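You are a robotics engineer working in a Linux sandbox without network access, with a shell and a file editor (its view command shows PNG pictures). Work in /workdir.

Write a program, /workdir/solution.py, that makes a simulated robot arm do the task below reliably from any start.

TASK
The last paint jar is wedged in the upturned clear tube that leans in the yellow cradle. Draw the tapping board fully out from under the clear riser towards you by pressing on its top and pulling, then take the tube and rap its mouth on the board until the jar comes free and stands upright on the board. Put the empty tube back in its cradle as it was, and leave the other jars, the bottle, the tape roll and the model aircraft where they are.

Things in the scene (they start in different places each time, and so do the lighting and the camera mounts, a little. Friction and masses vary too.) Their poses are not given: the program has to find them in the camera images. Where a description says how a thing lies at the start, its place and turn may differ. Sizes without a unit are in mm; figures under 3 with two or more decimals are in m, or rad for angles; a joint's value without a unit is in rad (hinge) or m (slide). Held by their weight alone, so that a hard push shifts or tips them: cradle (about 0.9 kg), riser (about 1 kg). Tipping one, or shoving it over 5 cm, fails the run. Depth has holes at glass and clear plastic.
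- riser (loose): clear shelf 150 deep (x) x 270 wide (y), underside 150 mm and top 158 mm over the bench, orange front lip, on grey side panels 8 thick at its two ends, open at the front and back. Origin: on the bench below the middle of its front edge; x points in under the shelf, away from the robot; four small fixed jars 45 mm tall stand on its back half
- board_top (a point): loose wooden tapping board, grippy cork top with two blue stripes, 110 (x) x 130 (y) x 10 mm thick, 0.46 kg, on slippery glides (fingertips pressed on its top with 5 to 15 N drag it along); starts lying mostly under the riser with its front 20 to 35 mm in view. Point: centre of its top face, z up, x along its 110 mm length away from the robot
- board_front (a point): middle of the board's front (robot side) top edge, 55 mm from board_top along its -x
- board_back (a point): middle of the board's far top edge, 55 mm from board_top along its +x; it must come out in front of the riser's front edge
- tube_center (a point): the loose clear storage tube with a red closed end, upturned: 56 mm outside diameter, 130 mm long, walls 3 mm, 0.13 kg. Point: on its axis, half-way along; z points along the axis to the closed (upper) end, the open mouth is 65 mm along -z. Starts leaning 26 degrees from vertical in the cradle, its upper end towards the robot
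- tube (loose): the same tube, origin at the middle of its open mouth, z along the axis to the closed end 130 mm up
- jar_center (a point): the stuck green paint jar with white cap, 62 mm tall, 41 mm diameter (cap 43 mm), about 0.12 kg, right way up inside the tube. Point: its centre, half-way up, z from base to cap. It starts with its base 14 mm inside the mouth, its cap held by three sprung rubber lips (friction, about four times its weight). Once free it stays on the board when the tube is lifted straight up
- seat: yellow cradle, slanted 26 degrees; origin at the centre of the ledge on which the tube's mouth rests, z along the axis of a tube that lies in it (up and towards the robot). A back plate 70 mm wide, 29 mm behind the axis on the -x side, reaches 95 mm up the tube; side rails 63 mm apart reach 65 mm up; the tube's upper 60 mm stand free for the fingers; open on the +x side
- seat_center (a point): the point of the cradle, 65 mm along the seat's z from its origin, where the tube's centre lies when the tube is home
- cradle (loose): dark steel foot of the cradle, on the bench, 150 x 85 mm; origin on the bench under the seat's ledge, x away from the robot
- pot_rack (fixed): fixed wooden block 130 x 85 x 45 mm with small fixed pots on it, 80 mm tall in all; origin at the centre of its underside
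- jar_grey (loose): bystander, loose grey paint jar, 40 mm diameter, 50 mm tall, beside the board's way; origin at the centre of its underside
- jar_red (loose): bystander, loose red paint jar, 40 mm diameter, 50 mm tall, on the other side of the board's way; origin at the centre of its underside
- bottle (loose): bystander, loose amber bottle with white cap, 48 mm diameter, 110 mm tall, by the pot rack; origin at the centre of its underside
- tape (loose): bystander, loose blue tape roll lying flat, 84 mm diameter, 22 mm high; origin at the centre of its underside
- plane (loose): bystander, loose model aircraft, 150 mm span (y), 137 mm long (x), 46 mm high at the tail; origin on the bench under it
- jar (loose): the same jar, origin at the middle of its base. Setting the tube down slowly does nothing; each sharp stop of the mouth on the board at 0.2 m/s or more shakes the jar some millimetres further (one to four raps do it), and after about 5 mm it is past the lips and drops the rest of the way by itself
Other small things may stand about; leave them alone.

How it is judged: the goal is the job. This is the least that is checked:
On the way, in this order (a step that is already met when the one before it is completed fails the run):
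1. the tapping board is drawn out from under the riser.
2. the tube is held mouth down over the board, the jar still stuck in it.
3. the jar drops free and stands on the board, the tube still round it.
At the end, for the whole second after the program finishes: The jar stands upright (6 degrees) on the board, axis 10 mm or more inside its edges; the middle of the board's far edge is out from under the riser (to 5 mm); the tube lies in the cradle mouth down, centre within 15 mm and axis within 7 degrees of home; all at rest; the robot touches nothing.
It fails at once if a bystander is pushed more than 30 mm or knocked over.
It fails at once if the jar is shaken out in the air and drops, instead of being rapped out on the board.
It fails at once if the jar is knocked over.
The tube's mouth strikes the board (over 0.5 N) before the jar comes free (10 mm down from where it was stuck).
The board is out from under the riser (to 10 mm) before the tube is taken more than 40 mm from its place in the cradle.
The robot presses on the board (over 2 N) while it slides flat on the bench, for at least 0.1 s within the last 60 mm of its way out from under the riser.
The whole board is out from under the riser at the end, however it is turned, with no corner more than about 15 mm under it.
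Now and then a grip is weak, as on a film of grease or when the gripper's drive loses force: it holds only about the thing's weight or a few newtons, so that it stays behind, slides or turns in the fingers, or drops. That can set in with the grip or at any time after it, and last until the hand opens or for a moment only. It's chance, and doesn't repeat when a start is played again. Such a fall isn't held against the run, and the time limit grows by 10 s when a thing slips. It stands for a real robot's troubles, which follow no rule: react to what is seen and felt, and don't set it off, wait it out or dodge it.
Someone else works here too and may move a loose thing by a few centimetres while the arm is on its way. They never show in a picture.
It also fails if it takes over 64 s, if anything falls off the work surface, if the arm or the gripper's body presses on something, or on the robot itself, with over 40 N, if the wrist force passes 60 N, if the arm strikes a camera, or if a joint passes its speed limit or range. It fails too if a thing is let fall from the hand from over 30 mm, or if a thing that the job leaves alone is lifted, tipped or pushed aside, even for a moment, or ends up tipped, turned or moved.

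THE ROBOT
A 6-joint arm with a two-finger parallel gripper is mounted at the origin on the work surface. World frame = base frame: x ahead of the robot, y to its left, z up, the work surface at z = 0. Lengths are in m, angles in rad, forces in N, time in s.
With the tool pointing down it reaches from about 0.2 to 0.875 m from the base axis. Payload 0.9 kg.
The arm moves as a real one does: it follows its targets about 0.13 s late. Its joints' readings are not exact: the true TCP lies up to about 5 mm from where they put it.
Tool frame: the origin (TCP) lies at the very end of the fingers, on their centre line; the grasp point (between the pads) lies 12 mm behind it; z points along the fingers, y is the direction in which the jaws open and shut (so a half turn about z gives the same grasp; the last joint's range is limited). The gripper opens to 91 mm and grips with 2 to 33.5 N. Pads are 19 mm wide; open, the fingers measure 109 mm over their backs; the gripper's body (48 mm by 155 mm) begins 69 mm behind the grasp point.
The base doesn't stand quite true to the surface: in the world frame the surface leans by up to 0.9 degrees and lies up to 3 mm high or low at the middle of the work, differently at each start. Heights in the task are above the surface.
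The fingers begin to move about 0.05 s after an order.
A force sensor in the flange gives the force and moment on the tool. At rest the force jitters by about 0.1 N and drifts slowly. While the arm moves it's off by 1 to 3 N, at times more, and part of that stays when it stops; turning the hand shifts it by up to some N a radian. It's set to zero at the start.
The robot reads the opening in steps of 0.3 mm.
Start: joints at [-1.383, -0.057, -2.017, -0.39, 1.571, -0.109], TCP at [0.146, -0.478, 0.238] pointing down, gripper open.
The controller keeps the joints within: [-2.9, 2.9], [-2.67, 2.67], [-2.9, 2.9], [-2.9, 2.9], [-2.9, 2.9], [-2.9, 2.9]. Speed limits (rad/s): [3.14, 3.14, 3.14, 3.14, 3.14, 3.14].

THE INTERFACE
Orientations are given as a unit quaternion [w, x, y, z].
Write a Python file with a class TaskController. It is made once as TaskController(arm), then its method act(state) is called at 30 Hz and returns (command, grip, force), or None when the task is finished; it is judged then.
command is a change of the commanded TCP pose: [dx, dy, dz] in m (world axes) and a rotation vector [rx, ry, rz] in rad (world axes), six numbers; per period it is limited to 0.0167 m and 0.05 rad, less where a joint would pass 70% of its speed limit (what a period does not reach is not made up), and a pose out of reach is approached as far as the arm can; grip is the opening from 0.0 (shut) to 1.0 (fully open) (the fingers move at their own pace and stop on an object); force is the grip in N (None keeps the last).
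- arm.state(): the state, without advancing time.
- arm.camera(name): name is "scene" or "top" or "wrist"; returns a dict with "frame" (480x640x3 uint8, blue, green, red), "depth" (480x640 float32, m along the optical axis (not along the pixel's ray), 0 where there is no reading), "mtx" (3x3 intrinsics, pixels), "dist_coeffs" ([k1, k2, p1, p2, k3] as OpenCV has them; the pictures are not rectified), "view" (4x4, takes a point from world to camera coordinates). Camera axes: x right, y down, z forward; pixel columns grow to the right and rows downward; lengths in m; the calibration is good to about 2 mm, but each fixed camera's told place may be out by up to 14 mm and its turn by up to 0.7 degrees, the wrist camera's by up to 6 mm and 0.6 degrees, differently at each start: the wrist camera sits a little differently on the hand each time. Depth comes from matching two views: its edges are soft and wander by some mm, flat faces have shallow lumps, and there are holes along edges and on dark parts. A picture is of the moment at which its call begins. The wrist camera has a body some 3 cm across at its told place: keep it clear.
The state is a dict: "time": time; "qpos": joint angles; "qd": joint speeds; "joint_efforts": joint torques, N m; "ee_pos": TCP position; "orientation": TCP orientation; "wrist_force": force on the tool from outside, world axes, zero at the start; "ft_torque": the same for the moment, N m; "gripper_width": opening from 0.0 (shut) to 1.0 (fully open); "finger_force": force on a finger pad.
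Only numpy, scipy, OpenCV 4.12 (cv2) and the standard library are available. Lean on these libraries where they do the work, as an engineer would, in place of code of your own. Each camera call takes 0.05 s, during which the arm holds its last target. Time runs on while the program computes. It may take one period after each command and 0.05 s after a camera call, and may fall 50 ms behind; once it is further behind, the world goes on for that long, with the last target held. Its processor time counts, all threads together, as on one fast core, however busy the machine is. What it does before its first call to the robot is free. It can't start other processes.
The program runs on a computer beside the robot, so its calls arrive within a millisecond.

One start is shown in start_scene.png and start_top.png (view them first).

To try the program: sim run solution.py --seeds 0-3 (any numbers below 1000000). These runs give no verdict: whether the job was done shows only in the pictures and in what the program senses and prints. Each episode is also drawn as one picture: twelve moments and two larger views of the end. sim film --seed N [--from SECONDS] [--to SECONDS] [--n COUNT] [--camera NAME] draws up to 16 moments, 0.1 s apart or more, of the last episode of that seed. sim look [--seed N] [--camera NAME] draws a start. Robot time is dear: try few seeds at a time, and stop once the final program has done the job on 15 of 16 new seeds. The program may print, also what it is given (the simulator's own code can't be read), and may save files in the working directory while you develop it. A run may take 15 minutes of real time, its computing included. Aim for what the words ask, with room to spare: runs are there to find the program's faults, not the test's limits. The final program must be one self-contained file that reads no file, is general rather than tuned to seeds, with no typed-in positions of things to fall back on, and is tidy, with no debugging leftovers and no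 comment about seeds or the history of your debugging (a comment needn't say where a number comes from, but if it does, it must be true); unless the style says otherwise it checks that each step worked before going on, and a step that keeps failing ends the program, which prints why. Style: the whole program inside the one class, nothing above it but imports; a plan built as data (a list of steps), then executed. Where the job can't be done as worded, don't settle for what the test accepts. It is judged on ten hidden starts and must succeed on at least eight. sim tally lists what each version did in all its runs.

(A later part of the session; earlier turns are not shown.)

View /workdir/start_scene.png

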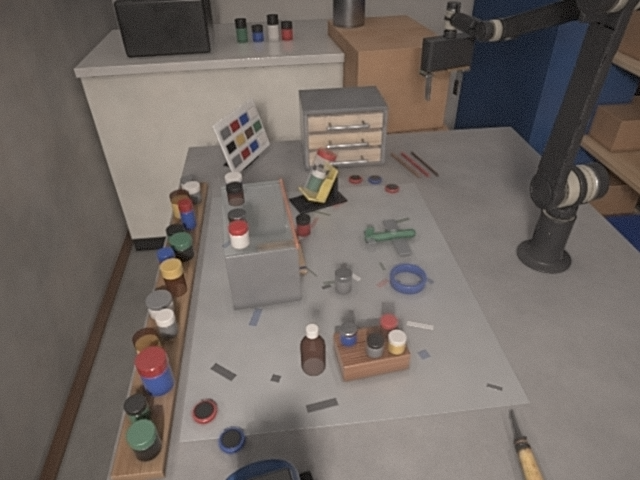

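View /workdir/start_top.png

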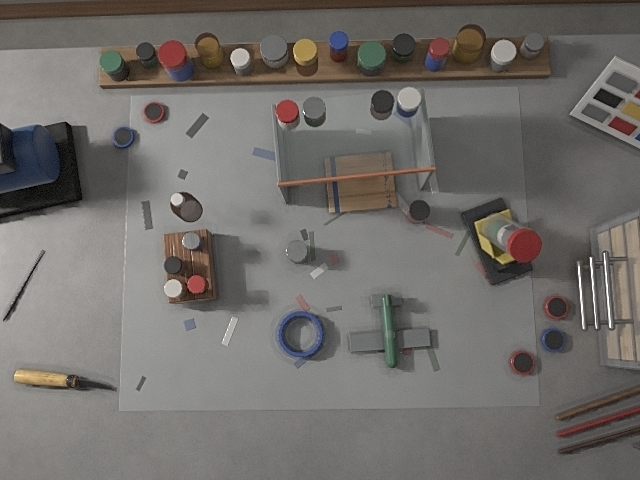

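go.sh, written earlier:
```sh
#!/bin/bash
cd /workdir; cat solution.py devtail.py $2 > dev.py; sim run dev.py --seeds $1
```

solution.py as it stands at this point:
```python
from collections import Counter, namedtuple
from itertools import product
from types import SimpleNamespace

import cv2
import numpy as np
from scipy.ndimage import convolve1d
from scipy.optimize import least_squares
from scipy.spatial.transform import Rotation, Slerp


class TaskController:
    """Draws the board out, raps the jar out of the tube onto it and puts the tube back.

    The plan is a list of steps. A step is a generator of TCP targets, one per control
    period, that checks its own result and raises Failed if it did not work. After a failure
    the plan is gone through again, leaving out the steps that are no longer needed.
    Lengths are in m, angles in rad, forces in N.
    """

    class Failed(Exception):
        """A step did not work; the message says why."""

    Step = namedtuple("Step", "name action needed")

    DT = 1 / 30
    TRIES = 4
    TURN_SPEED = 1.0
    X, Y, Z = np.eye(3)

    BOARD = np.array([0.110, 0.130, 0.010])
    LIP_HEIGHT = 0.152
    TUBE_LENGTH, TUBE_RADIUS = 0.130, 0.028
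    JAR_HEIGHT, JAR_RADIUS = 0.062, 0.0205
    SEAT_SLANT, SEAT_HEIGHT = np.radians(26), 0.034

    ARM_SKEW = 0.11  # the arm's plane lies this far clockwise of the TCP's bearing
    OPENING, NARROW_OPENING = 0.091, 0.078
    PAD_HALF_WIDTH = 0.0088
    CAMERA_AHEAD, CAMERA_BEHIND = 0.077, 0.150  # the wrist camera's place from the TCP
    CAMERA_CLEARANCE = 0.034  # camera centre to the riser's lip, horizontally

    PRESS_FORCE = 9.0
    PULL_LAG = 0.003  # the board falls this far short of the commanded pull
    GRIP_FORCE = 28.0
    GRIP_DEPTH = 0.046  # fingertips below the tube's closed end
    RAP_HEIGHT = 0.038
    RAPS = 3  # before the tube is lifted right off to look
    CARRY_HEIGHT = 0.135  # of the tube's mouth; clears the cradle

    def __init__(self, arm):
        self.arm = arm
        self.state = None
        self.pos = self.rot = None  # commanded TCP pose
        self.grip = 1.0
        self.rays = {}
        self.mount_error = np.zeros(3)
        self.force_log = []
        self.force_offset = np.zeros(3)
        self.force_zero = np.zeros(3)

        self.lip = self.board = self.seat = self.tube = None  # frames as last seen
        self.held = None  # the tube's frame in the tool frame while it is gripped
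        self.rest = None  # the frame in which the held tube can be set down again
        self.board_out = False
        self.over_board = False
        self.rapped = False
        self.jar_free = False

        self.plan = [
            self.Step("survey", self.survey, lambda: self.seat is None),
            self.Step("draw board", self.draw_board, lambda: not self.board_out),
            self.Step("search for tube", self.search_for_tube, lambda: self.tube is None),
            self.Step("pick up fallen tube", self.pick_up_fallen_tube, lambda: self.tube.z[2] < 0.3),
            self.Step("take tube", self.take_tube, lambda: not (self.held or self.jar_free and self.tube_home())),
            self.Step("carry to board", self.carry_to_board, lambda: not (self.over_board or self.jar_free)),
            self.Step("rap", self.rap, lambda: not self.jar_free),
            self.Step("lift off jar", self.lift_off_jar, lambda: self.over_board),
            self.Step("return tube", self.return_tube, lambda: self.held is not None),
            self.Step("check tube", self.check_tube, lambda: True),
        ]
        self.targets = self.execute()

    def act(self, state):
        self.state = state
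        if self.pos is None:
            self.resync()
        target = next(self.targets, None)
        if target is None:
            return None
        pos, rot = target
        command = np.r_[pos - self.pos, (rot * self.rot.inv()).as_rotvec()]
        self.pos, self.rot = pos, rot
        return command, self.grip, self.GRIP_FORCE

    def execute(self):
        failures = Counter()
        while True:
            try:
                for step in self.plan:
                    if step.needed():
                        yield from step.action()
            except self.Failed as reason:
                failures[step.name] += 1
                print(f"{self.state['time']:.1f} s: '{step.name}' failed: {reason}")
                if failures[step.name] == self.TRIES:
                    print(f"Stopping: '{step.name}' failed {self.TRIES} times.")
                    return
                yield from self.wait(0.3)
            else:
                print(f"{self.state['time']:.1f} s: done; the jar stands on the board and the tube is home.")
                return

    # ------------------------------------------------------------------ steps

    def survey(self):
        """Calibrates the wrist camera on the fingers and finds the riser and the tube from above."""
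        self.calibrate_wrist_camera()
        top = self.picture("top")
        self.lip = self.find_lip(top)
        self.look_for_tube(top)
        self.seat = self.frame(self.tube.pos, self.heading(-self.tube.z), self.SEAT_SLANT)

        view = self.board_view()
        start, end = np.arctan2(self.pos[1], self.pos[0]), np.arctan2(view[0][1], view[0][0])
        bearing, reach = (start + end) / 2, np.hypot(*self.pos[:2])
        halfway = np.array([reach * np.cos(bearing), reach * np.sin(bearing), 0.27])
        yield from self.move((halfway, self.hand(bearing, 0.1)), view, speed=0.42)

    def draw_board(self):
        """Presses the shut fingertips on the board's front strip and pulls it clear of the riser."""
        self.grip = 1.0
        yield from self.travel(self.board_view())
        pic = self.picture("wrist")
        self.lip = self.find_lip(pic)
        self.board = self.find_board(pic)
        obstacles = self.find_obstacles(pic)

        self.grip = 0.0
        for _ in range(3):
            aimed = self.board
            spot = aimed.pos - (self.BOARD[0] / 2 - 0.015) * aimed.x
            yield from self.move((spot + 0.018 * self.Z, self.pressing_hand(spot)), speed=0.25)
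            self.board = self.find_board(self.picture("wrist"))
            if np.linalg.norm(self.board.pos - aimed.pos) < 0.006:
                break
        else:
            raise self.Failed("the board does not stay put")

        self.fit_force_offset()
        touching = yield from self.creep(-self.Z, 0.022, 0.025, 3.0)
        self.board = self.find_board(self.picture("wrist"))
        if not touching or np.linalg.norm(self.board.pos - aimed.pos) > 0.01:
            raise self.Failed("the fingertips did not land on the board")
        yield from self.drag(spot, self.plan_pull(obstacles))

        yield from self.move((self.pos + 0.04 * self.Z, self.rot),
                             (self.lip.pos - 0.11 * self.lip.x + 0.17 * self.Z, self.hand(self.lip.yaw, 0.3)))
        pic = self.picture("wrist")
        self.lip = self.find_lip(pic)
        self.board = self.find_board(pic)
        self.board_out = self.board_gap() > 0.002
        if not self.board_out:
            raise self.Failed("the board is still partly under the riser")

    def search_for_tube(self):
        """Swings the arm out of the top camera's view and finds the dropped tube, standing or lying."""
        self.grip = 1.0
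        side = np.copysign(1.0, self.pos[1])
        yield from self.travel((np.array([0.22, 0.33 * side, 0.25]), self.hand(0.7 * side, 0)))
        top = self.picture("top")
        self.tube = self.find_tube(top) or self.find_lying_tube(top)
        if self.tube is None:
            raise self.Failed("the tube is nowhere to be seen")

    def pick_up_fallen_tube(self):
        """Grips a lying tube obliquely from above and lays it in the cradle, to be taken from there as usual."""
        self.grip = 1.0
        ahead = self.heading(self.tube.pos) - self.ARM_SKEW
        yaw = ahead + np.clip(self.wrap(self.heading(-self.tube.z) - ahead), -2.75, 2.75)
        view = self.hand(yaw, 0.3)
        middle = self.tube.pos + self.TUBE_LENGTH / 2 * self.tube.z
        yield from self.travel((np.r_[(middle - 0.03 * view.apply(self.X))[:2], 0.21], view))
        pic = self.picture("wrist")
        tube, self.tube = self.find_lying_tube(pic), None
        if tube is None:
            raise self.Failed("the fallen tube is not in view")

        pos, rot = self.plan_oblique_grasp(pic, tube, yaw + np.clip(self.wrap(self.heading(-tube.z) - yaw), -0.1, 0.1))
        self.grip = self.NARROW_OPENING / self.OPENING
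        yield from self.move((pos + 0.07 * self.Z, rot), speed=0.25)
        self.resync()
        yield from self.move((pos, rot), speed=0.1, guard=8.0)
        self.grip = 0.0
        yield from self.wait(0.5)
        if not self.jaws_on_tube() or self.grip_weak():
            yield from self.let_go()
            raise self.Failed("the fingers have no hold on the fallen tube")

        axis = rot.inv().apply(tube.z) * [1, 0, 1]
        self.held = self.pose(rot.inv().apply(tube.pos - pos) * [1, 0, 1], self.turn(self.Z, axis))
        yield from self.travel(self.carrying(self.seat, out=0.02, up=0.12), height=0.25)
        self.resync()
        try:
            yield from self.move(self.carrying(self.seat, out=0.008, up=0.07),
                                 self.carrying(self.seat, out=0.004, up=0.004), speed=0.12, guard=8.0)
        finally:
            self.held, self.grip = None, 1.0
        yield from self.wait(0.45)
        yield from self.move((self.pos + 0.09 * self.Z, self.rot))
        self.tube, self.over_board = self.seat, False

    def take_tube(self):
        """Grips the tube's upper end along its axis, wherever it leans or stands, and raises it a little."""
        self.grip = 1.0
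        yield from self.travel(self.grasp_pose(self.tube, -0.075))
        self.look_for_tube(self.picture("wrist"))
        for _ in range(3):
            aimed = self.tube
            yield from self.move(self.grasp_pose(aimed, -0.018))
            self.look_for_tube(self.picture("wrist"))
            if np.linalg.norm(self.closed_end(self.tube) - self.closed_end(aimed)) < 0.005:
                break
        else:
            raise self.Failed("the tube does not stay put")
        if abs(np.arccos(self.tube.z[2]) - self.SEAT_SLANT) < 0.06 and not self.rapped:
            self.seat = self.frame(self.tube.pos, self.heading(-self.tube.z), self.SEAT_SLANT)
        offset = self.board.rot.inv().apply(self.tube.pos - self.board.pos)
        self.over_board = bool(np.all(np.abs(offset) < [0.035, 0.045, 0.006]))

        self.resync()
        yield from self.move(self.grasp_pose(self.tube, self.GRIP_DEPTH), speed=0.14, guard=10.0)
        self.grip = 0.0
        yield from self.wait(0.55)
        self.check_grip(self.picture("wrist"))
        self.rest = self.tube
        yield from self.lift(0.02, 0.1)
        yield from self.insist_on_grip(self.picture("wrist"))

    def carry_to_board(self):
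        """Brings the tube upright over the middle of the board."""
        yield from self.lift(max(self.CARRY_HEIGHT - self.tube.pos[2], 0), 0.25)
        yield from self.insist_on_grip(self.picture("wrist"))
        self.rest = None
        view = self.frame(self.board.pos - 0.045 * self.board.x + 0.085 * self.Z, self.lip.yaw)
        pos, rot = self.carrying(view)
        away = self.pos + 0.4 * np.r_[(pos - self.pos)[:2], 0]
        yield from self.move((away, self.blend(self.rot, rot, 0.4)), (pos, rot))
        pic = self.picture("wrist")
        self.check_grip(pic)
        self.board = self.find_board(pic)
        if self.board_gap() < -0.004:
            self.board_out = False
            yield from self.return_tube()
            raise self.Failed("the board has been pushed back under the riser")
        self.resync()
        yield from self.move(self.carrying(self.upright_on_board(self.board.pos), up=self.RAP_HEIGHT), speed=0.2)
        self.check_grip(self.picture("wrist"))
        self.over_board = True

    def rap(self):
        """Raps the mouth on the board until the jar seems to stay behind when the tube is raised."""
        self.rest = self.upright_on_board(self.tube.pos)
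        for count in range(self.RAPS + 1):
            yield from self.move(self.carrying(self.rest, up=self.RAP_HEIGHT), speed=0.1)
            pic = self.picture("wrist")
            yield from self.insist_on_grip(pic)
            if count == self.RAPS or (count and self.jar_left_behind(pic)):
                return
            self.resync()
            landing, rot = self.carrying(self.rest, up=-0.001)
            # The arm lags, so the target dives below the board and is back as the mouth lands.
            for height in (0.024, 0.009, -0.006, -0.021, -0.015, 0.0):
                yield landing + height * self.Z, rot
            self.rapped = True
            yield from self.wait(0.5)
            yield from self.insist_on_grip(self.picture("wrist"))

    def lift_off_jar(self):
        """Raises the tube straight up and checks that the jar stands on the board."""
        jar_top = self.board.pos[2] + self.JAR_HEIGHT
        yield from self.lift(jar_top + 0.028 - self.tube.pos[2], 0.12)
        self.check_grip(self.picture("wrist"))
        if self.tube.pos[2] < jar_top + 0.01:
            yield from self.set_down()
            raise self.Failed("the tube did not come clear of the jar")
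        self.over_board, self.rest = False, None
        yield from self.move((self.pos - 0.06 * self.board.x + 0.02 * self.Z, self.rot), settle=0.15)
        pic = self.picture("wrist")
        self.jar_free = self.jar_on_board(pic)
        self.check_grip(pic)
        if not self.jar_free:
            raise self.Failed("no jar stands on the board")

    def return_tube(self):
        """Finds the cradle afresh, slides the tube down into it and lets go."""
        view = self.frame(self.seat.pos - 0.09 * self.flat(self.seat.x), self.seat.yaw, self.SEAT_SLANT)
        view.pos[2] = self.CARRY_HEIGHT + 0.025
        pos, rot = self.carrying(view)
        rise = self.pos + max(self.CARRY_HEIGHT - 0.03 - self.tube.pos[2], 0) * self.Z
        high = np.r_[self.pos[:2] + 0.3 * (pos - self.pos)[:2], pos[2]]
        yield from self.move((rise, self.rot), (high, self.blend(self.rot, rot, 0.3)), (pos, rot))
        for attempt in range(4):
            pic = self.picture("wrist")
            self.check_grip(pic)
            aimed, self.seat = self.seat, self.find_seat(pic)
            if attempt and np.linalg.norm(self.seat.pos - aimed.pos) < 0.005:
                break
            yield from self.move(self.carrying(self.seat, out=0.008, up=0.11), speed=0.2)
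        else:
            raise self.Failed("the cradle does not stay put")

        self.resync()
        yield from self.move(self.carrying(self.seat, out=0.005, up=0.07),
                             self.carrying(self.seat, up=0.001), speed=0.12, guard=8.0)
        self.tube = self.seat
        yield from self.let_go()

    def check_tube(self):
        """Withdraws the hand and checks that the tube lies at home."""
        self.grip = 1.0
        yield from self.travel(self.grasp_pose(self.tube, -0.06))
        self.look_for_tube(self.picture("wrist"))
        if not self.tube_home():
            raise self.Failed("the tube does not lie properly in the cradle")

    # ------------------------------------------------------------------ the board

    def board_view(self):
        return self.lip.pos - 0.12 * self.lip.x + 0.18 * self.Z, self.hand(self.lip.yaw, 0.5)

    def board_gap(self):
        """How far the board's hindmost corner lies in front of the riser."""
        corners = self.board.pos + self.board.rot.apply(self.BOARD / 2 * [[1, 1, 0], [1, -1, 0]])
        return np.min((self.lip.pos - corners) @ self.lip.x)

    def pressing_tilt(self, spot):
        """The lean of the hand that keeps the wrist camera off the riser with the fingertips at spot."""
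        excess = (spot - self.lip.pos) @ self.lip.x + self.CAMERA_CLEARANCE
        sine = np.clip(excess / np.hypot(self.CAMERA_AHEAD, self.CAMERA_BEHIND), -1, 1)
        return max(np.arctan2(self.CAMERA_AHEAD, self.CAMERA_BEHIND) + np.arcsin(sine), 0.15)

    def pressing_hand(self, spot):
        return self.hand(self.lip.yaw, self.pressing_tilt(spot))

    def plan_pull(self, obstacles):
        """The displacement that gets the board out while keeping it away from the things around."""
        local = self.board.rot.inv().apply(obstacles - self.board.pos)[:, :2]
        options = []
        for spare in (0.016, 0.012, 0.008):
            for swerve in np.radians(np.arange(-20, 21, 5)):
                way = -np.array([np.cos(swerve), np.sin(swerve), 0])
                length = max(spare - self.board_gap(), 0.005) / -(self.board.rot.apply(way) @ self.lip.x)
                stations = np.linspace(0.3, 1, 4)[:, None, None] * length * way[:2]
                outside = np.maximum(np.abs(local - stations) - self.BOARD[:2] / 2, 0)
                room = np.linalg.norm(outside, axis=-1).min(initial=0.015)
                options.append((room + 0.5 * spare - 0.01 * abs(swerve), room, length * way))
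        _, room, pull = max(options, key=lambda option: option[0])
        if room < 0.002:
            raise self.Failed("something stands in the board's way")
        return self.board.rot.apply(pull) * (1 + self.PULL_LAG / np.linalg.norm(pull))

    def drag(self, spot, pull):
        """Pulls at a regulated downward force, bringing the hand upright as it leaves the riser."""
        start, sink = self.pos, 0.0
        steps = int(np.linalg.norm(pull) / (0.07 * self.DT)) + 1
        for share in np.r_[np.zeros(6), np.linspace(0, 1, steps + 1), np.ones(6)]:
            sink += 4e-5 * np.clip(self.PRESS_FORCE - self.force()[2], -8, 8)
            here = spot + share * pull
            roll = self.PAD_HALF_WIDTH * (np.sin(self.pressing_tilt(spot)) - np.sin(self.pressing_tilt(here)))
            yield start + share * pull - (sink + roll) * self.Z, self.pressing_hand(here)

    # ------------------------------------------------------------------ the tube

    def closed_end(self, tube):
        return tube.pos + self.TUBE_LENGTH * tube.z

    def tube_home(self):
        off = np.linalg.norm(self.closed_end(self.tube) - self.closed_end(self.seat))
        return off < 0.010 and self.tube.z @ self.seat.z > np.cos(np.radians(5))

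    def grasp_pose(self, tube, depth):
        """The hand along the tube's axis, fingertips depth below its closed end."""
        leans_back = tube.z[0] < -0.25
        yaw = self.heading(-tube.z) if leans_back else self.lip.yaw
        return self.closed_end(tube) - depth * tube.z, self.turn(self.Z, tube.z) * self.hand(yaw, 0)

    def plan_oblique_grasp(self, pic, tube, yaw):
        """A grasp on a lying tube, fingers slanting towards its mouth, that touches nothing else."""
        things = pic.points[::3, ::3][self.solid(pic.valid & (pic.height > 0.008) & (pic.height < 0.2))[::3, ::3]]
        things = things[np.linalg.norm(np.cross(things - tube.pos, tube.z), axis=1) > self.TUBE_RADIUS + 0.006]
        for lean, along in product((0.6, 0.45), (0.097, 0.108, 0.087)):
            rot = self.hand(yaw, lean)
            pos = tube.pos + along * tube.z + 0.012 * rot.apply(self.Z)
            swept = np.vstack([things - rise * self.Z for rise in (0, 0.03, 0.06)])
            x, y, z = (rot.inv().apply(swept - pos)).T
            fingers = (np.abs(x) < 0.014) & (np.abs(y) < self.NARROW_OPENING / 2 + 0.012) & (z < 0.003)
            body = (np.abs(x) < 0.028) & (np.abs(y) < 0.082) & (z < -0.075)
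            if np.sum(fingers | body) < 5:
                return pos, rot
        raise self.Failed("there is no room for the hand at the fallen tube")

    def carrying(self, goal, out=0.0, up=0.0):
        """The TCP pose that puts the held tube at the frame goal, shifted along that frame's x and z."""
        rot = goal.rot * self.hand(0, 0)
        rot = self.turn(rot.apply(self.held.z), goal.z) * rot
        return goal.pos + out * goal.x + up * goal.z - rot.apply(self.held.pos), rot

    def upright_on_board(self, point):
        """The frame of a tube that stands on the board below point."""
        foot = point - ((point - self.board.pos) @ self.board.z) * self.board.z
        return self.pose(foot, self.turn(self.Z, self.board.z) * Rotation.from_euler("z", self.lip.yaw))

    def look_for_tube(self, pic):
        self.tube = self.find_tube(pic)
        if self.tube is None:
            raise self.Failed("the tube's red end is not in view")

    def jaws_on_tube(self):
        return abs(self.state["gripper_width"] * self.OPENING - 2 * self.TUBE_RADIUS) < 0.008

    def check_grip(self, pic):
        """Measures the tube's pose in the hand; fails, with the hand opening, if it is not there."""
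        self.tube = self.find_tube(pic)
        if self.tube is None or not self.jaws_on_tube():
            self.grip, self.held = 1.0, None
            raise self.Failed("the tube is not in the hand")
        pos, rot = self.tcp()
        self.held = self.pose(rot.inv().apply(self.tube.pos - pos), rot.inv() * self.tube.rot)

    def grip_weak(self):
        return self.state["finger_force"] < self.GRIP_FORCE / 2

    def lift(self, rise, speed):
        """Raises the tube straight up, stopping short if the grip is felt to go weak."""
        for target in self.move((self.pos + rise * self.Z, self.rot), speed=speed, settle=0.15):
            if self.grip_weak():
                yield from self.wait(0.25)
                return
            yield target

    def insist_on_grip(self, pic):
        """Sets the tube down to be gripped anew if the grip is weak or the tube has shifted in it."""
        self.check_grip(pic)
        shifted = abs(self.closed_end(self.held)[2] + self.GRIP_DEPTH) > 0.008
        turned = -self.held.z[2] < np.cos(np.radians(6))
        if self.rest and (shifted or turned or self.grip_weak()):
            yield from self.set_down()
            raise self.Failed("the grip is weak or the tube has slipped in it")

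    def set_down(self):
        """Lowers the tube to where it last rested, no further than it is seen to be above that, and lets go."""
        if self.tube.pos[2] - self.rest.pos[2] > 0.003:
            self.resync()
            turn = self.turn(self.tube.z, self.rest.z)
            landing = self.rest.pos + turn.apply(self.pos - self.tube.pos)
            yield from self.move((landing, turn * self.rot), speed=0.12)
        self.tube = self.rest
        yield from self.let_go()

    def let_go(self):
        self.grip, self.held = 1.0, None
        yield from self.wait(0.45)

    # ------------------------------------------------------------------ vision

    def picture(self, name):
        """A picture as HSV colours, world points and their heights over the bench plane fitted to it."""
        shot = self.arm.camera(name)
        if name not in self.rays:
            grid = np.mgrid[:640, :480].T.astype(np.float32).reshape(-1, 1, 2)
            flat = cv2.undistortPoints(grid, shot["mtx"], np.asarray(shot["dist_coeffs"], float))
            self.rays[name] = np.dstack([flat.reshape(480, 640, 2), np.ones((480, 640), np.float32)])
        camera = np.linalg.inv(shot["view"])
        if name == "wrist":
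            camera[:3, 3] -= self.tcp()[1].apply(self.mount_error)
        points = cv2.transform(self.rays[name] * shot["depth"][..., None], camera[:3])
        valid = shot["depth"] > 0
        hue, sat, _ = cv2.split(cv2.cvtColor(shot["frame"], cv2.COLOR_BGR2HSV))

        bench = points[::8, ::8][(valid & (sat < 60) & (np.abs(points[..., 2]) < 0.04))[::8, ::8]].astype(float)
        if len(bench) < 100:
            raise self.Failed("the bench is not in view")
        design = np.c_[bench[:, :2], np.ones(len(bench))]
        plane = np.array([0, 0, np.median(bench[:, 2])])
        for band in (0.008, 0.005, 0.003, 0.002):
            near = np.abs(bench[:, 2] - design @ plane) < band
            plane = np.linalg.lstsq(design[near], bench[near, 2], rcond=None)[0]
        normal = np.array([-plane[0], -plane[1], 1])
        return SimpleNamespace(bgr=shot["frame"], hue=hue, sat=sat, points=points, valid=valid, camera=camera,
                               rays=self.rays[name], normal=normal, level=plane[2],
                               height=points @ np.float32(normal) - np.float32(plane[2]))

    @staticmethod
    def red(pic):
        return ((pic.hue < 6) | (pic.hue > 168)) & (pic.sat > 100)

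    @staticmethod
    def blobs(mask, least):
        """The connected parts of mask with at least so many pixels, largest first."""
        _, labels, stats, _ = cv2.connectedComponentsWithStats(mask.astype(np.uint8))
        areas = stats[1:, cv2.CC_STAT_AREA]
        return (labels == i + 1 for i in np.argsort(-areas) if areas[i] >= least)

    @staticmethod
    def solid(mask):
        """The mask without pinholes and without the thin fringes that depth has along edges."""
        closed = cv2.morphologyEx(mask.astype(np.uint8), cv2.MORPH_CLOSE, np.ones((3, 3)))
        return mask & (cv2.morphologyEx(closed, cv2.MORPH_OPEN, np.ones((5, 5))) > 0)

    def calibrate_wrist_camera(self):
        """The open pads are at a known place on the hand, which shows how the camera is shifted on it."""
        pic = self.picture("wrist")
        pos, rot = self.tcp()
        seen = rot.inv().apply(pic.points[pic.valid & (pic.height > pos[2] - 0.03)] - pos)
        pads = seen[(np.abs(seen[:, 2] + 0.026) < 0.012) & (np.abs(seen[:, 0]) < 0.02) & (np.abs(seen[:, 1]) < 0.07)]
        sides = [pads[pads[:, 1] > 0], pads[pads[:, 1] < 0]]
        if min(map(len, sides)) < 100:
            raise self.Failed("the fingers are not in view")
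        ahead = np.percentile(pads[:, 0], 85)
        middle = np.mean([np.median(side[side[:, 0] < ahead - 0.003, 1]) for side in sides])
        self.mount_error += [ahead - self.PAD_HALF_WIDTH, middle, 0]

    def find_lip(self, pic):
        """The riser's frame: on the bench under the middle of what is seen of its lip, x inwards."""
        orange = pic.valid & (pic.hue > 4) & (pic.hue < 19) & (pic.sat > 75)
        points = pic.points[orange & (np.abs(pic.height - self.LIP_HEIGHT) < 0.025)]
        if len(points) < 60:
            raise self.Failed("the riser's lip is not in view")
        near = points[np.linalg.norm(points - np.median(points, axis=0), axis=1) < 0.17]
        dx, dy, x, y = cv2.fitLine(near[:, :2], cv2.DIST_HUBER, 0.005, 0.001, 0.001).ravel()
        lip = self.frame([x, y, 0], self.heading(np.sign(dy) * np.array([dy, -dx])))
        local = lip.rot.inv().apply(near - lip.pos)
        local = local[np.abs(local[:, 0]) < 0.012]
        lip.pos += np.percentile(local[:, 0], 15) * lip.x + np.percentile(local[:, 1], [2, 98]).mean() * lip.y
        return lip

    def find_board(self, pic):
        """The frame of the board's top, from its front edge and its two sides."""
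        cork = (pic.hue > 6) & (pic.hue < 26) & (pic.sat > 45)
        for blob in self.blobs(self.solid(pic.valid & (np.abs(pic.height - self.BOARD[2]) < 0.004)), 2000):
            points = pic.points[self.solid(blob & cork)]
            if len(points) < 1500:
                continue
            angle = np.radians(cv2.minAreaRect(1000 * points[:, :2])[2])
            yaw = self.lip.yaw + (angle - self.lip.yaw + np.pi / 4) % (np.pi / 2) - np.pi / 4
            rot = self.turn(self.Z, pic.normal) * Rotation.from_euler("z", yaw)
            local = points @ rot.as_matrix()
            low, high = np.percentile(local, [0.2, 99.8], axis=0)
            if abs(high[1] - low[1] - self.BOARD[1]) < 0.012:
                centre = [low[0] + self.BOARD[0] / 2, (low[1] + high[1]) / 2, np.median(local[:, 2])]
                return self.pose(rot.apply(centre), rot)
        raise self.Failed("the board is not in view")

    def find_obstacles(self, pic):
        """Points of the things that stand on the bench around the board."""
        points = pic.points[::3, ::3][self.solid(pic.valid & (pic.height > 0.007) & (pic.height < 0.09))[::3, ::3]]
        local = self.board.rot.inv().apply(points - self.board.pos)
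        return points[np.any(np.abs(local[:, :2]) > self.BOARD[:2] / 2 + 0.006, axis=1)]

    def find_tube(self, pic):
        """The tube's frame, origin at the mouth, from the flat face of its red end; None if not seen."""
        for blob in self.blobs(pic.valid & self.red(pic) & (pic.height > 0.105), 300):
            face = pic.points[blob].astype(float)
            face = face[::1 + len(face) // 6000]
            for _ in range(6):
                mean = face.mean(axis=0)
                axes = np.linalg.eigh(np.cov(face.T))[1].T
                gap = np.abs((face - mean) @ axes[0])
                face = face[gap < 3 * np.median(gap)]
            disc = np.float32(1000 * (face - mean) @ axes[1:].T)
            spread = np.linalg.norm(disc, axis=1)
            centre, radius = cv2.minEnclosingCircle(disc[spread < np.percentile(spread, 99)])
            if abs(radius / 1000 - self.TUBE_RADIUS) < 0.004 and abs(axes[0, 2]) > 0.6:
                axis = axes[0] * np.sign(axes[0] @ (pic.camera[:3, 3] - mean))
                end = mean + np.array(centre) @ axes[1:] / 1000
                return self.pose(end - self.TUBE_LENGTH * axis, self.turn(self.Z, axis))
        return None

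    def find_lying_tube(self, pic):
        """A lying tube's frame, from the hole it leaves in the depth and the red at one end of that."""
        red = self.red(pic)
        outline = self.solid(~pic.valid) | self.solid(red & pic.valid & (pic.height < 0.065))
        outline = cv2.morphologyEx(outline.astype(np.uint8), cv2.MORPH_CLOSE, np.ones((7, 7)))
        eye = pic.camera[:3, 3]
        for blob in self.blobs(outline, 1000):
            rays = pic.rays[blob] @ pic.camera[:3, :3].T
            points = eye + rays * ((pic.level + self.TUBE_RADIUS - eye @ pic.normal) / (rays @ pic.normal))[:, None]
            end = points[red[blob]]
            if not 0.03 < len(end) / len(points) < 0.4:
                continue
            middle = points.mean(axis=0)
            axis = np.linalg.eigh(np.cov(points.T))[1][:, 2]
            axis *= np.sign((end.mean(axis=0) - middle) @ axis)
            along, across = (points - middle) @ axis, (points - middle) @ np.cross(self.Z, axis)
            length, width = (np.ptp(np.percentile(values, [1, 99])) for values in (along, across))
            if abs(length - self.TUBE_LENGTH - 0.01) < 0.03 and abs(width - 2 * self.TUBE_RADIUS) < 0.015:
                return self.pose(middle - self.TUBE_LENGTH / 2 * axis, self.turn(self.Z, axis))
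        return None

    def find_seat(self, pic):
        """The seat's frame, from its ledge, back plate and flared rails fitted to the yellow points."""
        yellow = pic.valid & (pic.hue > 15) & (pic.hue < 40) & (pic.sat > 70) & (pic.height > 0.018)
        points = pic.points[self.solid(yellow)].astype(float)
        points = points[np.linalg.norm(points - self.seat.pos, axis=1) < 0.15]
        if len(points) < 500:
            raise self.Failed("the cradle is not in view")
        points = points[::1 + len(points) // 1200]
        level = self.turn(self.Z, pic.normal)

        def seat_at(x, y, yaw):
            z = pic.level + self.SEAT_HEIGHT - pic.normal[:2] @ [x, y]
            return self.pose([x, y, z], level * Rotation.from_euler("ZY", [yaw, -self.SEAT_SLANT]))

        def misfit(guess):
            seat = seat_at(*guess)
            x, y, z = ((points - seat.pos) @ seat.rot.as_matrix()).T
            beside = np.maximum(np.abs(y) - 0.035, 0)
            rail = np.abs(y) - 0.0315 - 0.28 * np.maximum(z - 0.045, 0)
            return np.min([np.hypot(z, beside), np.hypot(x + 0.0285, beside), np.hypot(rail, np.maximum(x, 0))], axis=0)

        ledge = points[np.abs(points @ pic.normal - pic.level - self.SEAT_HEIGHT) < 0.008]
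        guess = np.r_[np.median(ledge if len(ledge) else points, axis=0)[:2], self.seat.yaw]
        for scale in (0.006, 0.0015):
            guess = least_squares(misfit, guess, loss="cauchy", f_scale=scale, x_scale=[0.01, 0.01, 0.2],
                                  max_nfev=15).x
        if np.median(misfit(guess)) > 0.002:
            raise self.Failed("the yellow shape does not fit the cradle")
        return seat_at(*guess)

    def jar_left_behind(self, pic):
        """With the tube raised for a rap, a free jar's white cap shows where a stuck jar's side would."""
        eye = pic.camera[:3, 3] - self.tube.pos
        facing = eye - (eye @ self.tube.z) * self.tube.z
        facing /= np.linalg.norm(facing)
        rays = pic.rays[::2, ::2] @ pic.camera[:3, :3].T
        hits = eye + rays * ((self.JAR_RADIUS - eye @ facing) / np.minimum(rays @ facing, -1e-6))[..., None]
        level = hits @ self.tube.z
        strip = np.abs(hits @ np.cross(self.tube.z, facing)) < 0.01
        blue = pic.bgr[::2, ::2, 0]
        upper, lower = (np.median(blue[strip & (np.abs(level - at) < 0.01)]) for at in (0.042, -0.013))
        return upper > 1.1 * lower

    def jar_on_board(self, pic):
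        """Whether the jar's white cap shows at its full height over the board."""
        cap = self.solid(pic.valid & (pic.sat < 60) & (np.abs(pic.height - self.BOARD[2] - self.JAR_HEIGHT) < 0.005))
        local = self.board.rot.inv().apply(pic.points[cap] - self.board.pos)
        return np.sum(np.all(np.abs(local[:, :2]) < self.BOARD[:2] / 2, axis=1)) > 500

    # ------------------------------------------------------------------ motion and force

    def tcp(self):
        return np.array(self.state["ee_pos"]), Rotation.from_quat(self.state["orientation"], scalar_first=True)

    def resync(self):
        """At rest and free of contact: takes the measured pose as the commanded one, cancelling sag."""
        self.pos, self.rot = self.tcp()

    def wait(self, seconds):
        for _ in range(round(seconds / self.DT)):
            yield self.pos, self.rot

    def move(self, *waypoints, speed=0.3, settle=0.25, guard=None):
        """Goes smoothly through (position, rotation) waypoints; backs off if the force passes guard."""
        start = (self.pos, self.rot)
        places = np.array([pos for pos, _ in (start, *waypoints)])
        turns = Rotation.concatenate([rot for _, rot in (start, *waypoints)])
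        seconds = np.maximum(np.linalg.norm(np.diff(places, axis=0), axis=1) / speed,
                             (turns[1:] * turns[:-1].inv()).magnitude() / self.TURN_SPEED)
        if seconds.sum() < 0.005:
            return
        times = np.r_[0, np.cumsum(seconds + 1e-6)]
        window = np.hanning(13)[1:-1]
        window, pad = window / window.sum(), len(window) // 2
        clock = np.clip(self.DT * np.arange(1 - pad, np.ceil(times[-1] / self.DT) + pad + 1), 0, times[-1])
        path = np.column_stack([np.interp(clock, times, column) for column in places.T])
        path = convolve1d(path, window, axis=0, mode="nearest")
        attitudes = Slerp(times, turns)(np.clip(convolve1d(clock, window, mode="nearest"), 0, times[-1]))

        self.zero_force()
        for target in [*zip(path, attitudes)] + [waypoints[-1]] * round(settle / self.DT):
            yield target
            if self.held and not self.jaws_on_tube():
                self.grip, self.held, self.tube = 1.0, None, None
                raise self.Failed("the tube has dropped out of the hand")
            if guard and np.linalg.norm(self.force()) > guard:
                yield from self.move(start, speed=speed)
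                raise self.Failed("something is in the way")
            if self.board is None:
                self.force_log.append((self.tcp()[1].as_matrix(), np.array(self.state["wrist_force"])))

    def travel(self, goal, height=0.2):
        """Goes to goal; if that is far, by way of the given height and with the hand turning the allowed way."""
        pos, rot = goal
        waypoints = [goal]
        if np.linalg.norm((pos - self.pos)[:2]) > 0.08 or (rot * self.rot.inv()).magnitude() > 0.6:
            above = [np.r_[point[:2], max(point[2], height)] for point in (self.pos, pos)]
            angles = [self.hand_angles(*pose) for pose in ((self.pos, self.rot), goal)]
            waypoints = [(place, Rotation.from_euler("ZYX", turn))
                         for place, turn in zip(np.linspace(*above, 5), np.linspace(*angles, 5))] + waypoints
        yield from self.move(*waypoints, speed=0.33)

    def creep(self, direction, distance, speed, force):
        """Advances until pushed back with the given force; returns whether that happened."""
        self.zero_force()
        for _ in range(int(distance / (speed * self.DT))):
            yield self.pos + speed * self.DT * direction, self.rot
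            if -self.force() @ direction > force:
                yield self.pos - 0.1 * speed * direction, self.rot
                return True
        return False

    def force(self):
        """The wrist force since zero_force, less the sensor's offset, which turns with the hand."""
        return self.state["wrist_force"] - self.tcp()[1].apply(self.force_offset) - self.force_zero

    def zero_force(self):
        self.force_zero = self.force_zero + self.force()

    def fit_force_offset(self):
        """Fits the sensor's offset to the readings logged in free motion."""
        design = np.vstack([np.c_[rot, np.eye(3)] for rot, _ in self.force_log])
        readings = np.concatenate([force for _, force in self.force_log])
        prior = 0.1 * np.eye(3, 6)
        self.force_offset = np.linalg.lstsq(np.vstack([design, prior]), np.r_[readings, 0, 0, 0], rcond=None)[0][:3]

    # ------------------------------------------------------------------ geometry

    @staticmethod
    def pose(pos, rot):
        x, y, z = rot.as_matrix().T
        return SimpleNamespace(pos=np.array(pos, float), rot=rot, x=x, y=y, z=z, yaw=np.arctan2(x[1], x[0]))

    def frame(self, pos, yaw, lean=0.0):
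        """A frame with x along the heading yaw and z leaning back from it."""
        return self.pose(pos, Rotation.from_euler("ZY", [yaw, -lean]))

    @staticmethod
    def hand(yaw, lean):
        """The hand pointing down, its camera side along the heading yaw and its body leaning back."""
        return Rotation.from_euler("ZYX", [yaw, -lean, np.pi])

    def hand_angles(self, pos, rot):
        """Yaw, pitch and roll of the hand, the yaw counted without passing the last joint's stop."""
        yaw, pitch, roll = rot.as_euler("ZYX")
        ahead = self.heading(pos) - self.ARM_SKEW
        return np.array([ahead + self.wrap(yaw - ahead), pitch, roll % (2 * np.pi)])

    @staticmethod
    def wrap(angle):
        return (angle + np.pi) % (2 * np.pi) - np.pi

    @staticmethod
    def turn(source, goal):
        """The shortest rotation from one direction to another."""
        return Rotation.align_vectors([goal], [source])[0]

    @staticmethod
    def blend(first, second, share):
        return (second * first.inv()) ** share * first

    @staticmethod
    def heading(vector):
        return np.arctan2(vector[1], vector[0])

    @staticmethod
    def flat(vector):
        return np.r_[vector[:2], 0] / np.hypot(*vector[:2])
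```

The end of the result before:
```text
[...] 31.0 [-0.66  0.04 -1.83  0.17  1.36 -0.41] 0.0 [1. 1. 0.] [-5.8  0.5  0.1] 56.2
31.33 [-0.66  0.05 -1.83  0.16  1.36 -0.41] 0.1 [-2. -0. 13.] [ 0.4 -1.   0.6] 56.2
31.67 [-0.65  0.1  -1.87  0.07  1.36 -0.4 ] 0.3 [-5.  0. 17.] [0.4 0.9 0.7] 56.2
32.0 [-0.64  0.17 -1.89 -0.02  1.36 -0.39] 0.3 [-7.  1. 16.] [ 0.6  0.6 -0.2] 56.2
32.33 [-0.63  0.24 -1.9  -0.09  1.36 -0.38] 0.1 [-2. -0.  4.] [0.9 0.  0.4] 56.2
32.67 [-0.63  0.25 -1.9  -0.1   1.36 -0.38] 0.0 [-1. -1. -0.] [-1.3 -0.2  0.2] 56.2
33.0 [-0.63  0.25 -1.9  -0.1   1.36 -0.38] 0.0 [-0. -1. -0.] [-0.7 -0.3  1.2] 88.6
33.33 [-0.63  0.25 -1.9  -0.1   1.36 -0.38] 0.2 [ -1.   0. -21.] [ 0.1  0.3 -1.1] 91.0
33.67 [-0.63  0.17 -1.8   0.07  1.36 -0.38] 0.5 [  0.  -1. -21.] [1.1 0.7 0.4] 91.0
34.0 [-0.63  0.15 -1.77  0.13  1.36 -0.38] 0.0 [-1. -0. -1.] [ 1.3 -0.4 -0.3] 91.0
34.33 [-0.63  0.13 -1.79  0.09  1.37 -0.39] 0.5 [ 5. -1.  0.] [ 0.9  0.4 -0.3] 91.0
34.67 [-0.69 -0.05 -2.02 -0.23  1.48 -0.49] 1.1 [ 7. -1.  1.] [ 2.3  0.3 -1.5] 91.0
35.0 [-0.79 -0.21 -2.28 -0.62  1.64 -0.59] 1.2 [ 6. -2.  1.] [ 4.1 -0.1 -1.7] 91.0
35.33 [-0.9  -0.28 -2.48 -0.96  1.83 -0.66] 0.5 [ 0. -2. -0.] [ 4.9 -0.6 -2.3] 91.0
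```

```bash
cd /workdir; cat > edit3.py <<'E'
exec(open('ed.py').read())
rep('''self.pick_up_fallen_tube, lambda: self.tube.z[2] < 0.3),
''','''self.pick_up_fallen_tube, lambda: self.tube_fallen() and not self.held),
            self.Step("right fallen tube", self.right_fallen_tube, self.tube_fallen),
''')
rep('''        yield from self.travel(self.board_view())
''','''        view = self.board_view()
        if np.linalg.norm((view[0] - self.pos)[:2]) < 0.15:
            yield from self.move(view)
        else:
            yield from self.travel(view)
''')
fn('search_for_tube','''
    def search_for_tube(self):
        """Swings the arm out of the top camera's view and finds the dropped tube, standing or lying."""
        self.grip = 1.0
        for side in np.copysign(1.0, self.pos[1]) * np.array([1, -1]):
            yield from self.travel((np.array([0.26, 0.34 * side, 0.25]), self.hand(0.7 * side, 0)))
            top = self.picture("top")
            self.tube = self.find_tube(top) or self.find_lying_tube(top)
            if self.tube:
                return
        raise self.Failed("the tube is nowhere to be seen")
''')
fn('pick_up_fallen_tube','''
    def pick_up_fallen_tube(self):
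        """Grips a lying tube obliquely from above."""
        self.grip = 1.0
        middle = self.tube.pos + self.TUBE_LENGTH / 2 * self.tube.z
        ahead = self.heading(middle) - self.ARM_SKEW
        yaw = ahead + np.clip(self.wrap(self.heading(-self.tube.z) - ahead), -2.7, 2.7)
        self.tube = None
        view = (np.r_[middle[:2], 0.22], self.hand(yaw, 0))
        if not self.within_reach(*view, clear_of_base=0.05):
            raise self.Failed("the fallen tube lies out of reach")
        yield from self.travel(view)
        pic = self.picture("wrist")
        tube = self.find_lying_tube(pic)
        if tube is None:
            raise self.Failed("the fallen tube is not in view")

        yaw += np.clip(self.wrap(self.heading(-tube.z) - yaw), -0.15, 0.15)
        pos, rot, held = self.plan_oblique_grasp(pic, tube, yaw)
        self.grip = self.NARROW_OPENING / self.OPENING
        yield from self.move((pos + 0.07 * self.Z, rot), speed=0.25)
        self.resync()
        yield from self.move((pos, rot), speed=0.1, guard=8.0)
        self.grip = 0.0
        yield from self.wait(0.5)
        self.tube = tube
        if not self.jaws_on_tube() or self.grip_weak():
            yield from self.let_go()
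            yield from self.move((pos + 0.07 * self.Z, rot))
            raise self.Failed("the fingers have no hold on the fallen tube")
        self.held = held

    def right_fallen_tube(self):
        """Lays the obliquely held tube in the cradle, from where it can be taken as usual."""
        yield from self.travel(self.carrying(self.seat, out=0.02, up=0.12), height=0.25)
        self.resync()
        yield from self.move(self.carrying(self.seat, out=0.008, up=0.07),
                             self.carrying(self.seat, out=0.004, up=0.004), speed=0.12, guard=8.0)
        self.tube, self.over_board = self.seat, False
        yield from self.let_go()
        yield from self.move((self.pos + 0.09 * self.Z, self.rot))
''')
fn('plan_oblique_grasp','''
    def plan_oblique_grasp(self, pic, tube, yaw):
        """A grasp on a lying tube, fingers slanting towards its mouth, and the tube's frame in the hand."""
        things = pic.points[::3, ::3][self.solid(pic.valid & (pic.height > 0.008) & (pic.height < 0.2))[::3, ::3]]
        things = things[np.linalg.norm(np.cross(things - tube.pos, tube.z), axis=1) > self.TUBE_RADIUS + 0.006]
        swept = np.vstack([things - rise * self.Z for rise in (0, 0.03, 0.06)])
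        for lean, along in product((0.6, 0.45, 0.3, 0.15), (0.097, 0.108, 0.087)):
            rot = self.hand(yaw, lean)
            pos = tube.pos + along * tube.z + 0.012 * rot.apply(self.Z)
            axis = -np.array([np.cos(lean), 0, np.sin(lean)])
            held = self.pose(-0.012 * self.Z - along * axis, self.turn(self.Z, axis))
            x, y, z = rot.inv().apply(swept - pos).T
            fingers = (np.abs(x) < 0.014) & (np.abs(y) < self.NARROW_OPENING / 2 + 0.012) & (z < 0.003)
            body = (np.abs(x) < 0.028) & (np.abs(y) < 0.082) & (z < -0.075)
            if (np.sum(fingers | body) < 5 and self.within_reach(pos, rot)
                    and self.camera_clear_of_riser(*self.carrying(self.seat, held=held))):
                return pos, rot, held
        raise self.Failed("there is no room for the arm at the fallen tube")
''')
fn('carrying','''
    def carrying(self, goal, out=0.0, up=0.0, held=None):
        """The TCP pose that puts the held tube at the frame goal, shifted along that frame's x and z."""
        held = held or self.held
        rot = goal.rot * self.hand(0, 0)
        rot = self.turn(rot.apply(held.z), goal.z) * rot
        return goal.pos + out * goal.x + up * goal.z - rot.apply(held.pos), rot
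''')
rep('''    def tube_home(self):''','''    def tube_fallen(self):
        return self.tube.z[2] < 0.3

    def tube_home(self):''')
rep('''    def wait(self''','''    def within_reach(self, pos, rot, clear_of_base=0.12):
        """Whether the arm's fourth joint stays off the base and the bench and within the arm's span."""
        tool = rot.apply(self.Z)
        wrist = pos - self.TOOL_LENGTH * tool
        outward = self.flat(wrist)
        link = np.cross(tool, np.cross(self.Z, outward))
        joint = wrist - self.WRIST_LINK * link / np.linalg.norm(link)
        return clear_of_base < joint @ outward < 0.7 and joint[2] > 0.08

    def camera_clear_of_riser(self, pos, rot):
        camera = pos + rot.apply([self.CAMERA_AHEAD, 0, -self.CAMERA_BEHIND])
        x, y, z = self.lip.rot.inv().apply(camera - self.lip.pos)
        return x < -0.03 or abs(y) > 0.175 or z > 0.195

    def wait(self''')
rep("    OPENING, NARROW","    TOOL_LENGTH, WRIST_LINK = 0.219, 0.154  # TCP to the fifth joint, and that to the fourth\n    OPENING, NARROW")
rep('''        view = self.frame(self.seat.pos - 0.09 * self.flat(self.seat.x), self.seat.yaw, self.SEAT_SLANT)
        view.pos[2] = self.CARRY_HEIGHT + 0.025
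''','''        view = self.frame(self.seat.pos - 0.08 * self.flat(self.seat.x), self.seat.yaw)
        view.pos[2] = self.CARRY_HEIGHT + 0.015
''')
rep('''(away, self.blend(self.rot, rot, 0.4))''','''(away, self.blend(self.rot, rot, 0.7))''')
rep('''            aimed, self.seat = self.seat, self.find_seat(pic)
''','''            aimed, self.seat = self.seat, self.find_seat(pic)
''')
save()
E
python3 edit3.py; cat > drop.py <<'E'

Dev=TaskController
class TaskController(Dev):
    """test only: slackens the grip once, at a moment chosen per start"""
    CASES=__CASES__
    def act(s,st):
        r=super().act(st)
        if r is not None and hasattr(s,'t0') and s.t0+s.case[1]<st['time']<s.t0+s.case[1]+s.case[2] and r[1]==0: r=(r[0],57.5/91,r[2])
        return r
    def p(s,*a):
        if not hasattr(s,'case') and s.arm.id:
            import fcntl
            n=len(os.listdir('/workdir/cnt')); open(f'/workdir/cnt/{s.arm.id}','w').close(); s.case=s.CASES[n%len(s.CASES)]; print('CASE',s.case)
        if hasattr(s,'case') and a[:2]==('>>',s.case[0]) and not hasattr(s,'t0'): s.t0=s.state['time']
        super().p(*a)
E
cat > t.sh <<'E'
#!/bin/bash
cd /workdir; rm -rf cnt; mkdir cnt; sed "s/__CASES__/[$2]/" drop.py > dropx.py; ./go.sh $1 dropx.py | grep -v -e mount -e ' board \[' -e 'drag F' -e ' pull '
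E
chmod +x t.sh; rm -rf d/[0-9]*
./t.sh 10 "('carry to board',0.2,0.4)"; ./t.sh 11 "('rap',0.9,1.0)";  ./t.sh 12 "('lift off jar',0.2,0.5)"; ./t.sh 13 "('return tube',0.7,0.3)"
```

```text
seed 10: stopped at 64.00 s: out of time (64.0 s)
  peaks (forces smoothed over 0.04 s; joint_speed as a share of its limit): {'wrist_N': 11.59, 'joint_speed': 0.4}
  printed:
    0.00 >> survey
    ID 46630
    CASE ('carry to board', 0.2, 0.4)
    0.00 tube [491.9 321.6  37.5] [-0.414  0.058  0.908]
    2.33 >> draw board
    7.72 >> take tube
    9.50 tube [491.9 329.7  39.2] [-0.434  0.035  0.9  ]
    10.35 tube [491.9 329.3  39.2] [-0.433  0.036  0.901]
    12.03 held [  1.6  -1.  -46.6] [0.003 0.002] 28.0
    12.78 >> carry to board
    13.07 WEAK 6.6
    13.33 held [-18.3   0.8 -11.1] [ 0.001 -0.001] 0.0
    13.33 weak over 0.0
    13.8 s: 'carry to board' failed: the grip is weak or the tube has slipped in it
    14.15 >> take tube
    15.02 tube [491.8 329.1  39.1] [-0.433  0.034  0.901]
    15.87 tube [491.6 328.9  38.9] [-0.433  0.034  0.901]
    17.52 held [  0.1   0.3 -46.9] [ 0.002 -0.001] 28.0
    18.27 >> carry to board
    21.88 >> rap
    22.68 held [  0.1  -0.  -48.8] [-0.003 -0.006] 27.9
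    23.73 jar left False
    24.48 held [  1.3  -0.1 -50.6] [-0.003 -0.011] 27.9
    25.53 jar left False
    26.28 held [  1.5  -0.5 -52.1] [-0.003 -0.016] 27.8
    27.33 >> lift off jar
    29.1 s: 'lift off jar' failed: no jar stands on the board
    29.42 >> carry to board
    31.78 >> rap
    33.22 held [  2.1  -0.5 -53.7] [-0.    -0.021] 27.7
    34.27 held [  4.   -0.4 -53.7] [-0.    -0.021] 27.7
    34.27 jar left False
    35.02 held [  3.8  -0.6 -55.3] [ 0.002 -0.02 ] 27.7
    35.5 s: 'rap' failed: the grip is weak or the tube has slipped in it
    35.83 >> take tube
    36.83 tube [570.6   5.5  12. ] [ 0.003 -0.009  1.   ]
    37.68 tube [570.4   5.5  11.9] [ 0.002 -0.008  1.   ]
    39.37 held [  0.1   0.3 -46.9] [-0.002 -0.   ] 28.0
    40.12 >> rap
    41.72 held [  0.5  -0.2 -48.7] [-0.003 -0.01 ] 27.9
    42.77 jar left False
    43.52 held [  0.8  -0.2 -50.3] [-0.006 -0.012] 27.9
    44.57 jar left False
    45.32 held [  1.9  -0.7 -51.9] [-0.005 -0.021] 27.7
    46.37 >> lift off jar
    48.1 s: 'lift off jar' failed: no jar stands on the board
    48.42 >> carry to board
    50.78 >> rap
    52.22 held [  3.4  -0.6 -53.9] [-0.004 -0.024] 27.6
    53.27 jar left False
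    54.02 held [  2.9  -0.8 -55.7] [ 0.    -0.023] 27.7
    54.5 s: 'rap' failed: the grip is weak or the tube has slipped in it
    54.83 >> take tube
    55.83 tube [574.6   4.9  11.9] [ 0.002 -0.008  1.   ]
    56.68 tube [574.4   4.8  11.9] [ 0.002 -0.01   1.   ]
    58.37 held [  1.1   0.3 -47. ] [-0.002 -0.004] 28.0
    59.12 >> rap
    60.72 held [  0.8   0.2 -48.8] [-0.003 -0.006] 28.0
    61.77 jar left False
    62.52 held [  0.9  -0.1 -50.6] [-0.003 -0.011] 27.9
    63.57 held [  2.6  -0.4 -50.6] [-0.005 -0.01 ] 27.9
    63.57 jar left False
seed 10 drawn, picture: /workdir/pics/film_17_10.png
1 run
seed 11: ran (33.73 s)
  peaks (forces smoothed over 0.04 s; joint_speed as a share of its limit): {'wrist_N': 10.09, 'joint_speed': 0.49}
  printed:
    0.00 >> survey
    ID 71721
    CASE ('rap', 0.9, 1.0)
    0.00 tube [496.5 255.9  31. ] [-0.488  0.024  0.873]
    2.33 >> draw board
    7.78 >> take tube
    9.30 tube [504.3 259.1  32. ] [-0.45   0.006  0.893]
    10.18 tube [503.9 259.6  31.5] [-0.448  0.006  0.894]
    11.87 held [  0.1   0.  -45.8] [ 0. -0.] 28.0
    12.62 >> carry to board
    15.93 >> rap
    16.90 WEAK 7.1
    17.37 held [  1.7   0.3 -46.4] [ 0. -0.] 0.1
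    17.37 weak over 0.1
    17.9 s: 'rap' failed: the grip is weak or the tube has slipped in it
    18.18 >> take tube
    19.18 tube [549.   36.1   9. ] [-0.01   0.015  1.   ]
    20.03 tube [548.5  36.4   8.9] [-0.008  0.016  1.   ]
    22.43 >> rap
    24.03 held [  0.7   0.8 -48.7] [-0.002  0.012] 27.8
    25.08 jar left True
    25.08 >> lift off jar
    26.82 >> return tube
    28.23 seat [503.7 258.8  32.3] 0.016 was [503.9 259.6  31.5] -0.014
    29.35 seat [506.1 259.5  32.5] 0.015 was [503.7 258.8  32.3] 0.016
    31.40 >> check tube
    32.33 tube [504.1 258.3  31.9] [-0.448  0.005  0.894]
    32.3 s: done; the jar stands on the board and the tube is home.
seed 11 drawn, picture: /workdir/pics/film_18_11.png
1 run
seed 12: ran (17.72 s)
  peaks (forces smoothed over 0.04 s; joint_speed as a share of its limit): {'wrist_N': 6.65, 'joint_speed': 0.44}
  printed:
    0.00 >> survey
    ID 72194
    CASE ('lift off jar', 0.2, 0.5)
    0.00 tube [552.7 352.3  29.5] [-0.431  0.011  0.902]
    2.27 >> draw board
    4.6 s: 'draw board' failed: the fingertips did not land on the board
    4.92 >> draw board
    8.5 s: 'draw board' failed: the fingertips did not land on the board
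    8.83 >> draw board
    12.4 s: 'draw board' failed: the fingertips did not land on the board
    12.75 >> draw board
    16.3 s: 'draw board' failed: the fingertips did not land on the board
    Stopping: 'draw board' failed 4 times.
seed 12 drawn, picture: /workdir/pics/film_19_12.png
1 run
seed 13: ran (17.78 s)
  peaks (forces smoothed over 0.04 s; joint_speed as a share of its limit): {'wrist_N': 5.76, 'joint_speed': 0.39}
  printed:
    0.00 >> survey
    ID 46834
    CASE ('return tube', 0.7, 0.3)
    0.00 tube [480.  299.7  46.4] [-0.442 -0.125  0.889]
    2.37 >> draw board
    4.6 s: 'draw board' failed: the fingertips did not land on the board
    4.98 >> draw board
    8.6 s: 'draw board' failed: the fingertips did not land on the board
    8.90 >> draw board
    12.5 s: 'draw board' failed: the fingertips did not land on the board
    12.82 >> draw board
    16.4 s: 'draw board' failed: the fingertips did not land on the board
    Stopping: 'draw board' failed 4 times.
seed 13 drawn, picture: /workdir/pics/film_20_13.png
1 run
```

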